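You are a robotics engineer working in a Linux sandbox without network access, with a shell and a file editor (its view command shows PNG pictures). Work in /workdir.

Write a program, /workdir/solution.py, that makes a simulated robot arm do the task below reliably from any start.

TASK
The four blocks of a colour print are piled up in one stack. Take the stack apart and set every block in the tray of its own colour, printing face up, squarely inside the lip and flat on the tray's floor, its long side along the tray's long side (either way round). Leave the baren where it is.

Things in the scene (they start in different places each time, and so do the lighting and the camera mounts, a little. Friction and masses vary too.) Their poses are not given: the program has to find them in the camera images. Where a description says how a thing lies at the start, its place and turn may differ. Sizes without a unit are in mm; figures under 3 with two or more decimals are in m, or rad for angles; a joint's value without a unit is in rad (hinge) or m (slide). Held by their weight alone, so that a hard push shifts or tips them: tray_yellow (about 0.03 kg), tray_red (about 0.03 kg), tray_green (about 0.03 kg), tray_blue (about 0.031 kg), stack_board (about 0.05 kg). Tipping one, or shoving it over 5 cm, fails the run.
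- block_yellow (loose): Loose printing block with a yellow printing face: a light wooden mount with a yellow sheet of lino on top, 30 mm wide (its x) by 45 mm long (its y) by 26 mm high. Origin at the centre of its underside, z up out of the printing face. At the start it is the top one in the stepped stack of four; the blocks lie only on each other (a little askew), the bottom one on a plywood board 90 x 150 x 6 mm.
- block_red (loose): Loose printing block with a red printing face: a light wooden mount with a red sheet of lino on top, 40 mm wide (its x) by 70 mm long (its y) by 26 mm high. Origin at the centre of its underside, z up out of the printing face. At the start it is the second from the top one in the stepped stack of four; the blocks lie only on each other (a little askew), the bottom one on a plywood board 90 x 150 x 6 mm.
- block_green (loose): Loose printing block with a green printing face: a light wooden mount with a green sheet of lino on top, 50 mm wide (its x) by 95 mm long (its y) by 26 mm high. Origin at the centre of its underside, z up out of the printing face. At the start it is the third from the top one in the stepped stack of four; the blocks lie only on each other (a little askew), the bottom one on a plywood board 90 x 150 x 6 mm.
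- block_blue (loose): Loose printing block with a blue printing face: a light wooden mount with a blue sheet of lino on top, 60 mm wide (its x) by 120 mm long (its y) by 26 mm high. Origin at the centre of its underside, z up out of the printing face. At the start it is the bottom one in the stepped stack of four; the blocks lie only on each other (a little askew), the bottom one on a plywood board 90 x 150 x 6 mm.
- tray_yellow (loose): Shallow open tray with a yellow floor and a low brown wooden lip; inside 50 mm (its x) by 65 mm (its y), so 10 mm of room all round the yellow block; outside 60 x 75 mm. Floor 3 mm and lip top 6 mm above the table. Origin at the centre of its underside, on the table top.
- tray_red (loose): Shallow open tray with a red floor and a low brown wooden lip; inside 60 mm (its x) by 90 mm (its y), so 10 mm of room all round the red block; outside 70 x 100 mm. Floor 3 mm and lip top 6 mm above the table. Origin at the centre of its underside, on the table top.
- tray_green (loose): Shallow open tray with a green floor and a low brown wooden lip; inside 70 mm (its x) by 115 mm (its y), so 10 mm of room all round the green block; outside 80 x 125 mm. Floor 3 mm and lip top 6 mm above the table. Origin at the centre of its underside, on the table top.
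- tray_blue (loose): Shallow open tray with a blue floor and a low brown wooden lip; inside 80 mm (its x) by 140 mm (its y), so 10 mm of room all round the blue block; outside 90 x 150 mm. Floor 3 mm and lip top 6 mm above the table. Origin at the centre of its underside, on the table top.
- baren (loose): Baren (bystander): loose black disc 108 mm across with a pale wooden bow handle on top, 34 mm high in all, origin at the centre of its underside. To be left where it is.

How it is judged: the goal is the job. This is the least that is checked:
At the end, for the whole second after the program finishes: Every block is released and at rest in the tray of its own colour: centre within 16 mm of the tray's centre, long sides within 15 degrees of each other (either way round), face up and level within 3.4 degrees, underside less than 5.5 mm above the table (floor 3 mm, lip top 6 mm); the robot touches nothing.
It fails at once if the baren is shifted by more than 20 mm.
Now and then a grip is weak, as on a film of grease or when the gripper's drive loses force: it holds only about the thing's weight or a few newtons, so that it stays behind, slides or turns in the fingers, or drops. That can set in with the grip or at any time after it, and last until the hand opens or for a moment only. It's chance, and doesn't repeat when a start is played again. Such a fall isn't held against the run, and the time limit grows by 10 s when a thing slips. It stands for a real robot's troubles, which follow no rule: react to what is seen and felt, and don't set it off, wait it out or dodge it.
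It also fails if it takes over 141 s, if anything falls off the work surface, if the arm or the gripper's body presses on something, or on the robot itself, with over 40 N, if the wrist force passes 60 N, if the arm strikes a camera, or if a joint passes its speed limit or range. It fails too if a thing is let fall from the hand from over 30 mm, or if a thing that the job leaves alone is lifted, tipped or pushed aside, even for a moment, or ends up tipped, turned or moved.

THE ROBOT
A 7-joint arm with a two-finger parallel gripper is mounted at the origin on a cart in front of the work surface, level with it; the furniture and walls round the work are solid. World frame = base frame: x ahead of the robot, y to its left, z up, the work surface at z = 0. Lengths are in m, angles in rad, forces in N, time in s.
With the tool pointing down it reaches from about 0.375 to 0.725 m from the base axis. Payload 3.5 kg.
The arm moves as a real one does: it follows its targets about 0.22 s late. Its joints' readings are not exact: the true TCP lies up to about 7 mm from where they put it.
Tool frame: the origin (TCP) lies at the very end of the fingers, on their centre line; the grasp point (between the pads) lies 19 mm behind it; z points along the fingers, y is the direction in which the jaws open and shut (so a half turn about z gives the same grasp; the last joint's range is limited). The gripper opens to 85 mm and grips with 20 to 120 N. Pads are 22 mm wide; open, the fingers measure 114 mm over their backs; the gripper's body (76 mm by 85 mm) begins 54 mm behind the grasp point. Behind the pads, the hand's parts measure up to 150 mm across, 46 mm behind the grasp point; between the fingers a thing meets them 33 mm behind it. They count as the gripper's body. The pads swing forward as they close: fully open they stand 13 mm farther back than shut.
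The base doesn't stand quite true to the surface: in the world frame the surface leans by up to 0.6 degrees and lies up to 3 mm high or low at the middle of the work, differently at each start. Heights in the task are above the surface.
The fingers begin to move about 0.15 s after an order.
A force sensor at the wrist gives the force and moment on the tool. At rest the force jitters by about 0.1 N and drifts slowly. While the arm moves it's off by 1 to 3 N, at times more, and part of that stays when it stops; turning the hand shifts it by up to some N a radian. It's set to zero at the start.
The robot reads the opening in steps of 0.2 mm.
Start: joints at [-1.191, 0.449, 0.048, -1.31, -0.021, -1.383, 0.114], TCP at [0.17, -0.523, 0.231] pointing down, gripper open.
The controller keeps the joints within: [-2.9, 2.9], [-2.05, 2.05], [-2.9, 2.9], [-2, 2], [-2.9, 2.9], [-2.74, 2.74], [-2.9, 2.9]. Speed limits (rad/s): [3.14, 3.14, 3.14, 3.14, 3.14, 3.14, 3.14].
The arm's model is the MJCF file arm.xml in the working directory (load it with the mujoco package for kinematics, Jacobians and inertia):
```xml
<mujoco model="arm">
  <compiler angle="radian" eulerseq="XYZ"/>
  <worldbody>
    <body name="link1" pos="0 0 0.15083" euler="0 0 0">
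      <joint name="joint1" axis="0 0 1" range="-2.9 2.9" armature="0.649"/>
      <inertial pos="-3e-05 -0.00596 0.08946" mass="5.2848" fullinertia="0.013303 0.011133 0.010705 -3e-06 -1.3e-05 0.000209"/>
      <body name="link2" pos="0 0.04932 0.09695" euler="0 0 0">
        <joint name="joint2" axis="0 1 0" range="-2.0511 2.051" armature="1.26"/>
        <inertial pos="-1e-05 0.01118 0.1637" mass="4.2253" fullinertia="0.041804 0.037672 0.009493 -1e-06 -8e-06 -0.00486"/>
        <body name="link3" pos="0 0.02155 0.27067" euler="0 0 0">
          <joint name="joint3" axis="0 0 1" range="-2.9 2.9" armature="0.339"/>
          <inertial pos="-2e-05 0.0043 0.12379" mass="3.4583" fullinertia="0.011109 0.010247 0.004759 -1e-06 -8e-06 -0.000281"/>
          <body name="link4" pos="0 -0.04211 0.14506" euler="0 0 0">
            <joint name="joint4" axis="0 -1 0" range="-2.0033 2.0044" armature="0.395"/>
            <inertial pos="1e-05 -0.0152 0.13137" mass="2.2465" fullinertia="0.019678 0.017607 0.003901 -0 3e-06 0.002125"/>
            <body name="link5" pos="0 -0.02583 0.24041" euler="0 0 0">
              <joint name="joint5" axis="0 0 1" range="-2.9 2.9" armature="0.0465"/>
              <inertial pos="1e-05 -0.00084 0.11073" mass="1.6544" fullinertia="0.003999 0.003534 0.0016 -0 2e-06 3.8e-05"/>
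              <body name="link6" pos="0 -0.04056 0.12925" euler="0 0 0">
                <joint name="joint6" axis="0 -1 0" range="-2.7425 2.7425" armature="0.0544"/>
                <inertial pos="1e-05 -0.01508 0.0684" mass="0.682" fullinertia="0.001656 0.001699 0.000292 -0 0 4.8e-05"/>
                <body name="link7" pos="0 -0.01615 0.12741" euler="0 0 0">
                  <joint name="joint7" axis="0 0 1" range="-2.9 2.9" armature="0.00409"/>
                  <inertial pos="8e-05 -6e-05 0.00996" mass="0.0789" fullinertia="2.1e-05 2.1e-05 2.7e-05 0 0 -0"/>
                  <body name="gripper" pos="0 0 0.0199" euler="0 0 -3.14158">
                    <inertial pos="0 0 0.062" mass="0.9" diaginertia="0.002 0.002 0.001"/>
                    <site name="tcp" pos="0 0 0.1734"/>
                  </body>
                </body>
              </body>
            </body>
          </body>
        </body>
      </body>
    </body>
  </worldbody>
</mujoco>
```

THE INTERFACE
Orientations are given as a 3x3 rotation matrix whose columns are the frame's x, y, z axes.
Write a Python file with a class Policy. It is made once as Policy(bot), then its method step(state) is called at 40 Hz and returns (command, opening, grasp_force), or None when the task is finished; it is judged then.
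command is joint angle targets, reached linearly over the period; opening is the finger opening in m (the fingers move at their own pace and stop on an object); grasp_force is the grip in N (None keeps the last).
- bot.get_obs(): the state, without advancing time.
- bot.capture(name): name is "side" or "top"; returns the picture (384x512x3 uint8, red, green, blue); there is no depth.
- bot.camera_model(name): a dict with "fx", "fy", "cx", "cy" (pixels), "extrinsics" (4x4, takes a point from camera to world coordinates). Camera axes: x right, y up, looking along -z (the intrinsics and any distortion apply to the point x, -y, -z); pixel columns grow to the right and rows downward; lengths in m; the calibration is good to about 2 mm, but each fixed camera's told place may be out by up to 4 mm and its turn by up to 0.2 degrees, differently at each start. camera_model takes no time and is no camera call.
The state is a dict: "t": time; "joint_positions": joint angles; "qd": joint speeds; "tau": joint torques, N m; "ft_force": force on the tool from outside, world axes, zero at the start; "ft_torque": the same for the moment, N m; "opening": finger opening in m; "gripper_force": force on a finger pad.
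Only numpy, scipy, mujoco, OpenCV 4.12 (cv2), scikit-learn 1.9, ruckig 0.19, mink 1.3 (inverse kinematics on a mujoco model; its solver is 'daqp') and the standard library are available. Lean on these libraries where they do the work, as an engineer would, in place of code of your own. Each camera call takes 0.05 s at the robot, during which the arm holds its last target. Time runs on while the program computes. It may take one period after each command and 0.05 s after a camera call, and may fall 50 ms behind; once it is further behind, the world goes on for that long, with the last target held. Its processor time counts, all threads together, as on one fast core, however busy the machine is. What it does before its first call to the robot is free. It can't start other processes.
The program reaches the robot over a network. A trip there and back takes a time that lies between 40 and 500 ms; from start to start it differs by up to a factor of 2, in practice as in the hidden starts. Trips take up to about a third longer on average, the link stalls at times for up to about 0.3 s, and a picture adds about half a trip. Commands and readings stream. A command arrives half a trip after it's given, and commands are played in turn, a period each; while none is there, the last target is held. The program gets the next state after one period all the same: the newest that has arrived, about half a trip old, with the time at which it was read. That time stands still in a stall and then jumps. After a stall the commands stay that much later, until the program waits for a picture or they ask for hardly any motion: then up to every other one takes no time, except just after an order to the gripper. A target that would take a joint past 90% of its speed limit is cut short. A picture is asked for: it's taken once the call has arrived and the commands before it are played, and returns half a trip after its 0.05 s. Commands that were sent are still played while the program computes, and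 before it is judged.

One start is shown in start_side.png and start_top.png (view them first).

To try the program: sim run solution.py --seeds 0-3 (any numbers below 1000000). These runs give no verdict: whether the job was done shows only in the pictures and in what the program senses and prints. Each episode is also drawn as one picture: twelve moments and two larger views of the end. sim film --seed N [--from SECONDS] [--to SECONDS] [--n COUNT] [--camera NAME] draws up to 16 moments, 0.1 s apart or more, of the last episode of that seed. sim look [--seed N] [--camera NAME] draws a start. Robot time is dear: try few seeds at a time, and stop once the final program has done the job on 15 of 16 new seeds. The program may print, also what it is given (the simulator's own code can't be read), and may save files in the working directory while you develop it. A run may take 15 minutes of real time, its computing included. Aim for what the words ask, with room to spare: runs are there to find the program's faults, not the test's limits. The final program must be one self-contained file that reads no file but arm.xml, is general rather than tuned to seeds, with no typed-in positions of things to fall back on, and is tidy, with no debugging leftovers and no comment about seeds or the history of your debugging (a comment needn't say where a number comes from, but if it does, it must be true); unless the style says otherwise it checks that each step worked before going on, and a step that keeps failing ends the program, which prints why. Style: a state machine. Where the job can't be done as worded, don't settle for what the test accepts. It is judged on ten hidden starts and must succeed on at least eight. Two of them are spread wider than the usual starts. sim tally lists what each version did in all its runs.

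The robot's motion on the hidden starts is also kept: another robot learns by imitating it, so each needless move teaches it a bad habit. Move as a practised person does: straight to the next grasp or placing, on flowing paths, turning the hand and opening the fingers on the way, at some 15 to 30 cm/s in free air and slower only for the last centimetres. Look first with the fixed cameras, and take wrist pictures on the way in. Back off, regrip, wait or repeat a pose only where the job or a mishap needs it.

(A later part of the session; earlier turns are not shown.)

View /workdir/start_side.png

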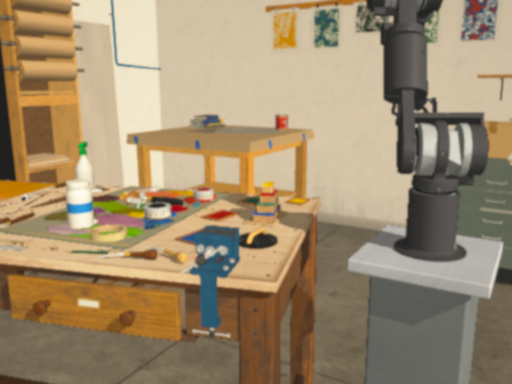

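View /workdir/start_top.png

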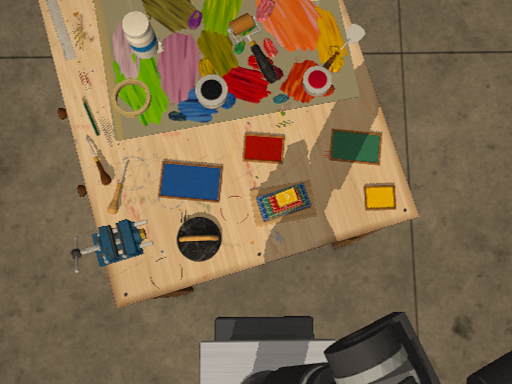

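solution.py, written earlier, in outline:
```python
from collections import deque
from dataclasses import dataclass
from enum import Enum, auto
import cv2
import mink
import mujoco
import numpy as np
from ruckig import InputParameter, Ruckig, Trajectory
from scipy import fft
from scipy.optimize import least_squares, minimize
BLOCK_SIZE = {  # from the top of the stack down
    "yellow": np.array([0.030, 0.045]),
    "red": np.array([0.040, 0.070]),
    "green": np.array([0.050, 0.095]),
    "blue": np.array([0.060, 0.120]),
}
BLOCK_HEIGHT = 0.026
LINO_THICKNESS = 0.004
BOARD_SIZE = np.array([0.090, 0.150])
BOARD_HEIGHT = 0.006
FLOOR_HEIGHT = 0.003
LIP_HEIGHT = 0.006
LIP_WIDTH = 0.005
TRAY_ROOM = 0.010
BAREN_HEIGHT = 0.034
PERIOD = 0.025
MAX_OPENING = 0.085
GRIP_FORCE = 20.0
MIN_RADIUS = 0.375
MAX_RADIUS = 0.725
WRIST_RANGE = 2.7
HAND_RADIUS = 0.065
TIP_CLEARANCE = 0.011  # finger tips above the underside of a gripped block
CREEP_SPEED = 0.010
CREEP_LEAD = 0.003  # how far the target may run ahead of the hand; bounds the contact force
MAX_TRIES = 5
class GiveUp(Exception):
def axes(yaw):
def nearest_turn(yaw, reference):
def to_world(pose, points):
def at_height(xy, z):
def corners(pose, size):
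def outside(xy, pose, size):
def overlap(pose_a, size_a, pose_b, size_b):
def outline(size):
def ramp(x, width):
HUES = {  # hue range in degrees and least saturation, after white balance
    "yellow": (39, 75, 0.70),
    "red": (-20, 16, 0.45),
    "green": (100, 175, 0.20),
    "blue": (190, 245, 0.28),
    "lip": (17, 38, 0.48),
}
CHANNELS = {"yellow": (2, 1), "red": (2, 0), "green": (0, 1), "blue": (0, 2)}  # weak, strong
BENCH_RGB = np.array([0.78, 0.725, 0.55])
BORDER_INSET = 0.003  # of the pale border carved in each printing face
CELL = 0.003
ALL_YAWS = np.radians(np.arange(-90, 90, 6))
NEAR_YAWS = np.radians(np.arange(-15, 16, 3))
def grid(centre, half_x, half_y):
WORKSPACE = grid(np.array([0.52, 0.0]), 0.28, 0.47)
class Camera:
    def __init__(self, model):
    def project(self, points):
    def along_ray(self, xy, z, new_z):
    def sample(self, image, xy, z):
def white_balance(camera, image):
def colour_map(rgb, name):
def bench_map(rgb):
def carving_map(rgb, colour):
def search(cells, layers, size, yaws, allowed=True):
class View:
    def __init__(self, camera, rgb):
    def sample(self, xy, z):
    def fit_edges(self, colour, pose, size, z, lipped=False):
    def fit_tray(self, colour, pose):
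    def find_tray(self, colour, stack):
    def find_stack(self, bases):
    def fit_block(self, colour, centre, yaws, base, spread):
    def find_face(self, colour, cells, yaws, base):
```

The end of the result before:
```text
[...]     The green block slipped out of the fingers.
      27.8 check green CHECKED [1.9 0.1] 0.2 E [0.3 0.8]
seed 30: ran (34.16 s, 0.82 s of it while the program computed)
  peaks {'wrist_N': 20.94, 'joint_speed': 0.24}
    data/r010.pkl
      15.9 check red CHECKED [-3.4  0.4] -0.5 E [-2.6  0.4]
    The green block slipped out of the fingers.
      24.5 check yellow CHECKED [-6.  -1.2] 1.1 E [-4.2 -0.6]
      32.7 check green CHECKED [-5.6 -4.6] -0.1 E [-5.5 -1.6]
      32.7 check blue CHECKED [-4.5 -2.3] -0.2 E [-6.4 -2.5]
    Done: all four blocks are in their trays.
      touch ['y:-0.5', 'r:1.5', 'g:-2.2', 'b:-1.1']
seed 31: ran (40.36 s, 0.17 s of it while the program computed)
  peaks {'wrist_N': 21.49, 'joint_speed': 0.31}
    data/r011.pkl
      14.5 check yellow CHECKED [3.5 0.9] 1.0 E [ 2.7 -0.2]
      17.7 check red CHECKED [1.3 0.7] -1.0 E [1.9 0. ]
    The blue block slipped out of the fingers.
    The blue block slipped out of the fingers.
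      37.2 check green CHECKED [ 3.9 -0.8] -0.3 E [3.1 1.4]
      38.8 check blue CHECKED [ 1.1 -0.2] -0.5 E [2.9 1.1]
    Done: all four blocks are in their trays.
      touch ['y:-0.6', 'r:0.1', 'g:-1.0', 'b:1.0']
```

```bash
cd /workdir; cat > an.py <<'E'
import pickle,sys
from solution import *
np.set_printoptions(precision=1,suppress=True,linewidth=200)
arm=Arm()
for n in map(int,sys.argv[1:]):
    d=pickle.load(open(f'data/r{n:03d}.pkl','rb')); L=d['log']
    if not L: continue
    cam=Camera(d['top_m']); P=[p for p in d['pics'] if p['cam']=='top']; g=white_balance(cam,P[0]['im'].astype(np.float32))
    print('run',n,'stack',P[1]['blocks'][3]['pose']*[1e3,1e3,57.3]); done=set()
    for p in P[1:]:
        v=View(cam,p['im'].astype(np.float32)*g)
        for b in p['blocks']:
            b=Block(**b)
            if b.status is not Status.RELEASED or not b.landing or arm.hides(p['q'],cam.position,b.footprint()) or b.colour in done: continue
            done.add(b.colour); half=b.size[1]/2+.03
            pose,st=v.find_face(b.colour,grid(b.tray,half,half),b.tray[2]+NEAR_YAWS,FLOOR_HEIGHT)
            rel=[l for l in L if l['cur']==b.colour and l['state']=='release'][-1]; 
            print('  ',b.colour.ljust(7),b.tray*[1e3,1e3,57.3],'raw',(pose[:2]-b.landing[1])@axes(b.tray[2])*1e3,'track',(rel['tcp']-rel['cmd'])[:2]*1e3,f'{st:.2f}')
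    t0=None;weak=False
    for a,l in zip(L,L[1:]):
        if l['state']=='carry' and a['state']!='carry': t0=l['t'];p0=l['tcp'];weak=False;gone=False
        if l['state'] in('carry','set_down'):
            if l['gripper_force']<12 and not weak and l['t']-t0>.05: weak=True; print(f"     weak {l['cur']} +{l['t']-t0:.2f}",(l['tcp']-p0)[:3]*1e3)
            if weak and not gone and l['gripper_force']==0: gone=True; print(f"     gone +{l['t']-t0:.2f}",(l['tcp']-p0)[:3]*1e3)
E
python3 an.py 0 1 2 4 5 6 7 9 10 11; wc -l solution.py
```

```text
run 0 stack [445.  212.4  -0.8]
   yellow  [ 453.4 -198.8  -11.4] raw [1.7 1.1] track [-0.1 -0.3] 0.38
   red     [563.1 -16.1   5. ] raw [2.2 2.1] track [0.  0.1] 0.64
   green   [440.8  38.7 -11.6] raw [0.4 0.6] track [0.4 0.1] 0.73
   blue    [ 594.  -187.2   -7.7] raw [2.3 2.5] track [0.1 0.1] 0.59
run 1 stack [ 646.5 -179.5    3.8]
   yellow  [462.3  22.7  -9.4] raw [ 0.6 -1.6] track [ 0.1 -0.9] 0.36
   red     [481.3 263.5 -10.1] raw [-0.6 -1.4] track [ 0.  -0.1] 0.72
   green   [577.6  55.4  -8.2] raw [ 0.5 -0.8] track [ 0.  -0.1] 0.71
   blue    [349.8 248.9   3.1] raw [ 0.1 -4.3] track [ 0.1 -0. ] 0.56
run 2 stack [336.9 259.9   1.6]
   yellow  [ 452.3 -195.6   -4. ] raw [-1.4  2.9] track [0.1 0.1] 0.51
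   red     [613.  -49.2   8.2] raw [-0.7  4.1] track [0.1 0.6] 0.72
   green   [532.8 212.6   4.5] raw [-4.9  2.8] track [0.1 0. ] 0.65
   blue    [ 588.4 -228.4   11.2] raw [0.6 3.6] track [0.4 0.3] 0.63
run 4 stack [ 513.2 -223.3   -1.8]
   yellow  [570.3 182.2  -0. ] raw [-5.6  0.7] track [-0.1  0.4] 0.24
   red     [603.7 -22.3  11.4] raw [-2.   1.4] track [-0.  0.] 0.67
   green   [ 639.9 -206.4   -5. ] raw [0.2 0. ] track [ 0.1 -0. ] 0.47
   blue    [338.6 242.1   7.2] raw [-6.1 -2.1] track [-0.2  0.1] 0.59
run 5 stack [418.5 202.1  -9.9]
   yellow  [543.8 186.8  -5.2] raw [-5.1  3.7] track [-0.  0.] 0.49
   red     [594.7 -20.3 -10.7] raw [-4.2  3. ] track [0.  0.1] 0.71
   green   [485.9  -1.8  -6.2] raw [-3.5  2. ] track [-0.   0.1] 0.60
   blue    [ 497.7 -198.8    7.7] raw [-0.3  5.2] track [-0.1  0. ] 0.55
run 6 stack [580.6 -60.6  -3.4]
   yellow  [ 504.8 -268.3   -5.5] raw [ 2.4 -1.7] track [-0.   0.2] 0.46
   red     [538.6 258.8 -11.5] raw [-2.  -2.1] track [-0.1  0. ] 0.60
   green   [ 632.4 -230.5    7.2] raw [ 3.1 -0. ] track [0.2 0.7] 0.52
   blue    [374.  285.7  -2. ] raw [-1.4 -1.9] track [-0.1  0.2] 0.36
     weak yellow +0.26 [-0.   0.  -0.2]
     gone +0.78 [-2.3 -3.6 15.9]
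     weak green +0.27 [ 0.1 -0.2 -0.2]
     gone +0.52 [-3.  -1.3  7.6]
run 7 stack [ 523.1 -102.8   -8.3]
   yellow  [345.4 321.5  -9.5] raw [-2.3 -1.9] track [-0.3  0.2] 0.33
   red     [431.4 123.9  -9. ] raw [-0.3 -1.4] track [0.5 0. ] 0.51
   green   [561.5 123.7   3.9] raw [ 1.7 -0.5] track [0.5 0. ] 0.47
   blue    [ 645.1 -207.2    4.5] raw [ 4.7 -2.2] track [-0.1 -0.3] 0.45
     weak green +0.90 [ 8.6 43.2 26. ]
run 9 stack [452.2 -12.7  25.2]
   yellow  [615.6   1.3  -9. ] raw [-0.4  0.7] track [-0.1  0. ] 0.33
   red     [586.8 194.1  -6.7] raw [-1.4  0.5] track [ 0.1 -0.1] 0.74
     weak green +0.24 [ 0.   0.  -0.2]
     gone +0.80 [ 0.5 -6.3 18.8]
run 10 stack [589.1 -27.9  -3.5]
   red     [ 621.2 -244.6   -8.8] raw [-3.4  0.4] track [ 0.1 -0.1] 0.75
   yellow  [476.1 -39.6   2.3] raw [-5.8 -1.5] track [0.5 0. ] 0.58
   green   [356.  217.8   3.4] raw [-8.2 -4.2] track [-0.2  0. ] 0.58
   blue    [505.8 197.2   6.2] raw [-8.7 -1.7] track [ 0. -0.] 0.57
     weak green +0.25 [-0.1  0.  -0.2]
     gone +0.60 [-3.   3.  15.2]
run 11 stack [ 628.5 -196.9   28.1]
   yellow  [460.    3.7  -0.1] raw [3.5 0.9] track [0.4 0.3] 0.54
   red     [453.2 174.4  -7.3] raw [1.3 0.7] track [ 0.2 -0.6] 0.73
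   green   [ 477.6 -196.4   11. ] raw [ 5.8 -0.3] track [ 0.  -0.1] 0.61
   blue    [561.8 155.   -9.2] raw [3.  0.9] track [ 0.2 -0.1] 0.60
     weak blue +0.64 [-0.9  4.8 20.6]
     gone +0.64 [-0.9  4.8 20.6]
     weak blue +0.25 [ 0.3 -0.1 -0.3]
     gone +0.62 [-1.1  1.6 18.5]
905 solution.py
```

```bash
cd /workdir; python3 an.py 0 1 2 4 5 6 7 10 11 > an.txt; python3 - <<'E'
import re,numpy as np
from solution import axes
np.set_printoptions(precision=2,suppress=True)
runs=[]
for l in open('an.txt'):
    v=[np.array(x.split(),float) for x in re.findall(r'\[([^\]]*)\]',l)]
    if l.startswith('run'): runs.append((v[0],[]))
    elif 'raw' in l: runs[-1][1].append(v[:2])
B=lambda p:np.array([[1,0,-p[1]/1e3],[0,1,(p[0]-520)/1e3]])
for st,ms in runs:
    A=[];y=[]
    for t,r in ms:
        A.append(B(t)-np.outer(axes(t[2]/57.3)[:,1],axes(st[2]/57.3)[:,1])@B(st)); y.append(axes(t[2]/57.3)@r)
    A=np.vstack(A);y=np.hstack(y); x=np.linalg.solve(A.T@A+np.diag([.05,.1,.001]),A.T@y); print(x,np.std(A@x-y))
E
cat > fp.py <<'E'
import pickle,glob,time
from solution import *
np.set_printoptions(precision=2,suppress=True,linewidth=200)
for f in sorted(glob.glob('data/g*.pkl')):
    d=pickle.load(open(f,'rb')); cam=Camera(d['top_m']); im=d['top'].astype(np.float32); v=View(cam,im*white_balance(cam,im))
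    bases={c:.006+.026*i for i,c in enumerate(reversed(BLOCK_SIZE))}
    p=v.find_stack(bases); s=f[-7:-4]
    a,st=v.find_face('yellow',WORKSPACE,ALL_YAWS,0.); s+=f' true {st:.2f} {np.linalg.norm(cam.along_ray(a[:2],.026,.11)-p):.3f} |'
    cv2.circle(v.rgb,tuple(cam.project(np.r_[p,.05]).astype(int)),36,BENCH_RGB.tolist(),-1)
    for c in BLOCK_SIZE:
        a,st=v.find_face(c,WORKSPACE,ALL_YAWS,0.); s+=f' {c[0]} {st:.2f} {v.fit_block(c,a,a[2]+NEAR_YAWS,0,.02)[1]:.2f} {a[:2]}'
    print(s)
E
python3 fp.py
```

```text
[ 0.94  2.27 10.52] 0.5514186021112645
[ 1.91  1.61 10.94] 0.7229225676037093
[-2.7   1.82 13.33] 0.7687433930958891
[-2.66  0.03 13.06] 0.5692046461794223
[-3.54  0.33 16.35] 1.1032920406523319
[0.58 1.04 8.79] 0.6104476382616636
[1.99 3.16 9.73] 1.0288780654305372
[-5.76  1.71 15.5 ] 0.8330818573100293
[ 3.53 -1.65 11.51] 0.6597789060473902
g00 true 0.46 0.005 | y 0.00 0.67 [0.57 0.13] r 0.14 0.25 [0.77 0.02] g 0.01 0.50 [ 0.6  -0.21] b 0.01 0.50 [0.45 0.05]
g01 true 0.34 0.001 | y 0.00 0.50 [ 0.46 -0.21] r 0.13 0.18 [0.77 0.01] g 0.01 0.50 [0.44 0.03] b 0.01 0.50 [ 0.58 -0.19]
g02 true 0.35 0.003 | y 0.02 0.59 [0.4  0.27] r 0.16 0.19 [0.77 0.02] g 0.00 0.50 [0.48 0.01] b 0.01 0.50 [ 0.62 -0.03]
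g03 true 0.47 0.003 | y 0.00 0.14 [0.46 0.01] r 0.13 0.18 [0.77 0.02] g 0.03 0.50 [0.57 0.04] b 0.03 0.50 [0.35 0.25]
g04 true 0.47 0.001 | y 0.00 0.70 [0.54 0.17] r 0.16 0.22 [0.78 0.02] g 0.01 0.50 [ 0.49 -0.01] b 0.01 0.50 [ 0.5  -0.18]
g05 true 0.43 0.002 | y 0.00 0.50 [ 0.58 -0.21] r 0.14 0.26 [0.77 0.02] g 0.00 0.50 [ 0.41 -0.02] b 0.02 0.50 [0.33 0.25]
g06 true 0.39 0.004 | y 0.01 0.17 [0.33 0.29] r 0.09 0.28 [0.76 0.02] g 0.01 0.50 [ 0.61 -0.05] b 0.01 0.50 [0.59 0.15]
g07 true 0.31 0.002 | y 0.00 0.50 [ 0.65 -0.22] r 0.14 0.17 [0.77 0.03] g 0.03 0.50 [0.56 0.22] b 0.01 0.50 [ 0.44 -0.02]
g08 true 0.44 0.001 | y 0.00 0.70 [ 0.57 -0.17] r 0.12 0.21 [0.77 0.02] g 0.01 0.50 [0.57 0.  ] b 0.02 0.50 [0.55 0.21]
g09 true 0.45 0.002 | y 0.00 0.70 [0.45 0.19] r 0.12 0.20 [0.77 0.03] g 0.01 0.50 [ 0.47 -0.2 ] b 0.01 0.50 [ 0.59 -0.  ]
g10 true 0.49 0.002 | y 0.00 0.50 [0.51 0.08] r 0.13 0.24 [0.76 0.02] g 0.00 0.50 [0.41 0.11] b 0.01 0.50 [0.38 0.28]
g11 true 0.45 0.001 | y 0.01 0.68 [0.58 0.19] r 0.13 0.24 [0.76 0.01] g 0.02 0.50 [ 0.62 -0.21] b 0.02 0.50 [0.45 0.08]
g12 true 0.36 0.001 | y 0.00 0.70 [0.36 0.25] r 0.16 0.24 [0.78 0.02] g 0.00 0.50 [ 0.45 -0.  ] b 0.01 0.50 [ 0.61 -0.17]
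g13 true 0.41 0.002 | y 0.00 0.70 [ 0.5  -0.25] r 0.10 0.25 [0.78 0.02] g 0.00 0.50 [ 0.62 -0.24] b 0.01 0.53 [0.36 0.27]
g14 true 0.48 0.003 | y 0.00 0.70 [0.44 0.02] r 0.15 0.22 [0.77 0.02] g 0.01 0.56 [0.36 0.25] b 0.00 0.50 [ 0.51 -0.2 ]
g15 true 0.39 0.003 | y 0.00 0.70 [0.52 0.24] r 0.10 0.20 [0.77 0.01] g 0.00 0.60 [0.35 0.24] b 0.00 0.50 [0.6 0. ]
g16 true 0.38 0.002 | y 0.00 0.70 [ 0.45 -0.18] r 0.14 0.20 [0.77 0.02] g 0.01 0.50 [0.52 0.22] b 0.01 0.50 [ 0.57 -0.24]
g17 true 0.44 0.001 | y 0.00 0.70 [0.61 0.03] r 0.14 0.22 [0.78 0.02] g 0.01 0.50 [ 0.49 -0.17] b 0.01 0.50 [0.49 0.04]
g18 true 0.30 0.001 | y 0.00 0.56 [ 0.63 -0.15] r 0.11 0.30 [0.76 0.02] g 0.01 0.50 [ 0.61 -0.01] b 0.02 0.50 [ 0.47 -0.  ]
g19 true 0.55 0.002 | y 0.00 0.52 [ 0.57 -0.13] r 0.14 0.17 [0.8  0.03] g 0.01 0.50 [0.39 0.21] b 0.00 0.50 [0.52 0.17]
g20 true 0.33 0.001 | y 0.00 0.50 [0.56 0.19] r 0.16 0.23 [0.77 0.01] g 0.02 0.58 [ 0.64 -0.19] b 0.06 0.50 [0.35 0.23]
g21 true 0.42 0.002 | y 0.01 0.56 [0.34 0.31] r 0.11 0.23 [0.78 0.02] g 0.00 0.50 [0.55 0.11] b 0.01 0.50 [ 0.63 -0.21]
g22 true 0.39 0.003 | y 0.00 0.70 [ 0.45 -0.27] r 0.12 0.21 [0.77 0.02] g 0.01 0.50 [0.46 0.11] b 0.01 0.50 [ 0.58 -0.22]
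g23 true 0.44 0.003 | y 0.00 0.50 [0.6  0.01] r 0.15 0.23 [0.76 0.01] g 0.02 0.50 [ 0.46 -0.21] b 0.01 0.52 [0.44 0.23]
g24 true 0.44 0.001 | y 0.00 0.50 [ 0.53 -0.26] r 0.14 0.22 [0.78 0.02] g 0.00 0.50 [0.43 0.09] b 0.01 0.52 [ 0.63 -0.19]
g25 true 0.42 0.002 | y 0.00 0.70 [0.54 0.05] r 0.11 0.22 [0.77 0.01] g 0.02 0.50 [0.54 0.22] b 0.00 0.50 [ 0.56 -0.23]
```

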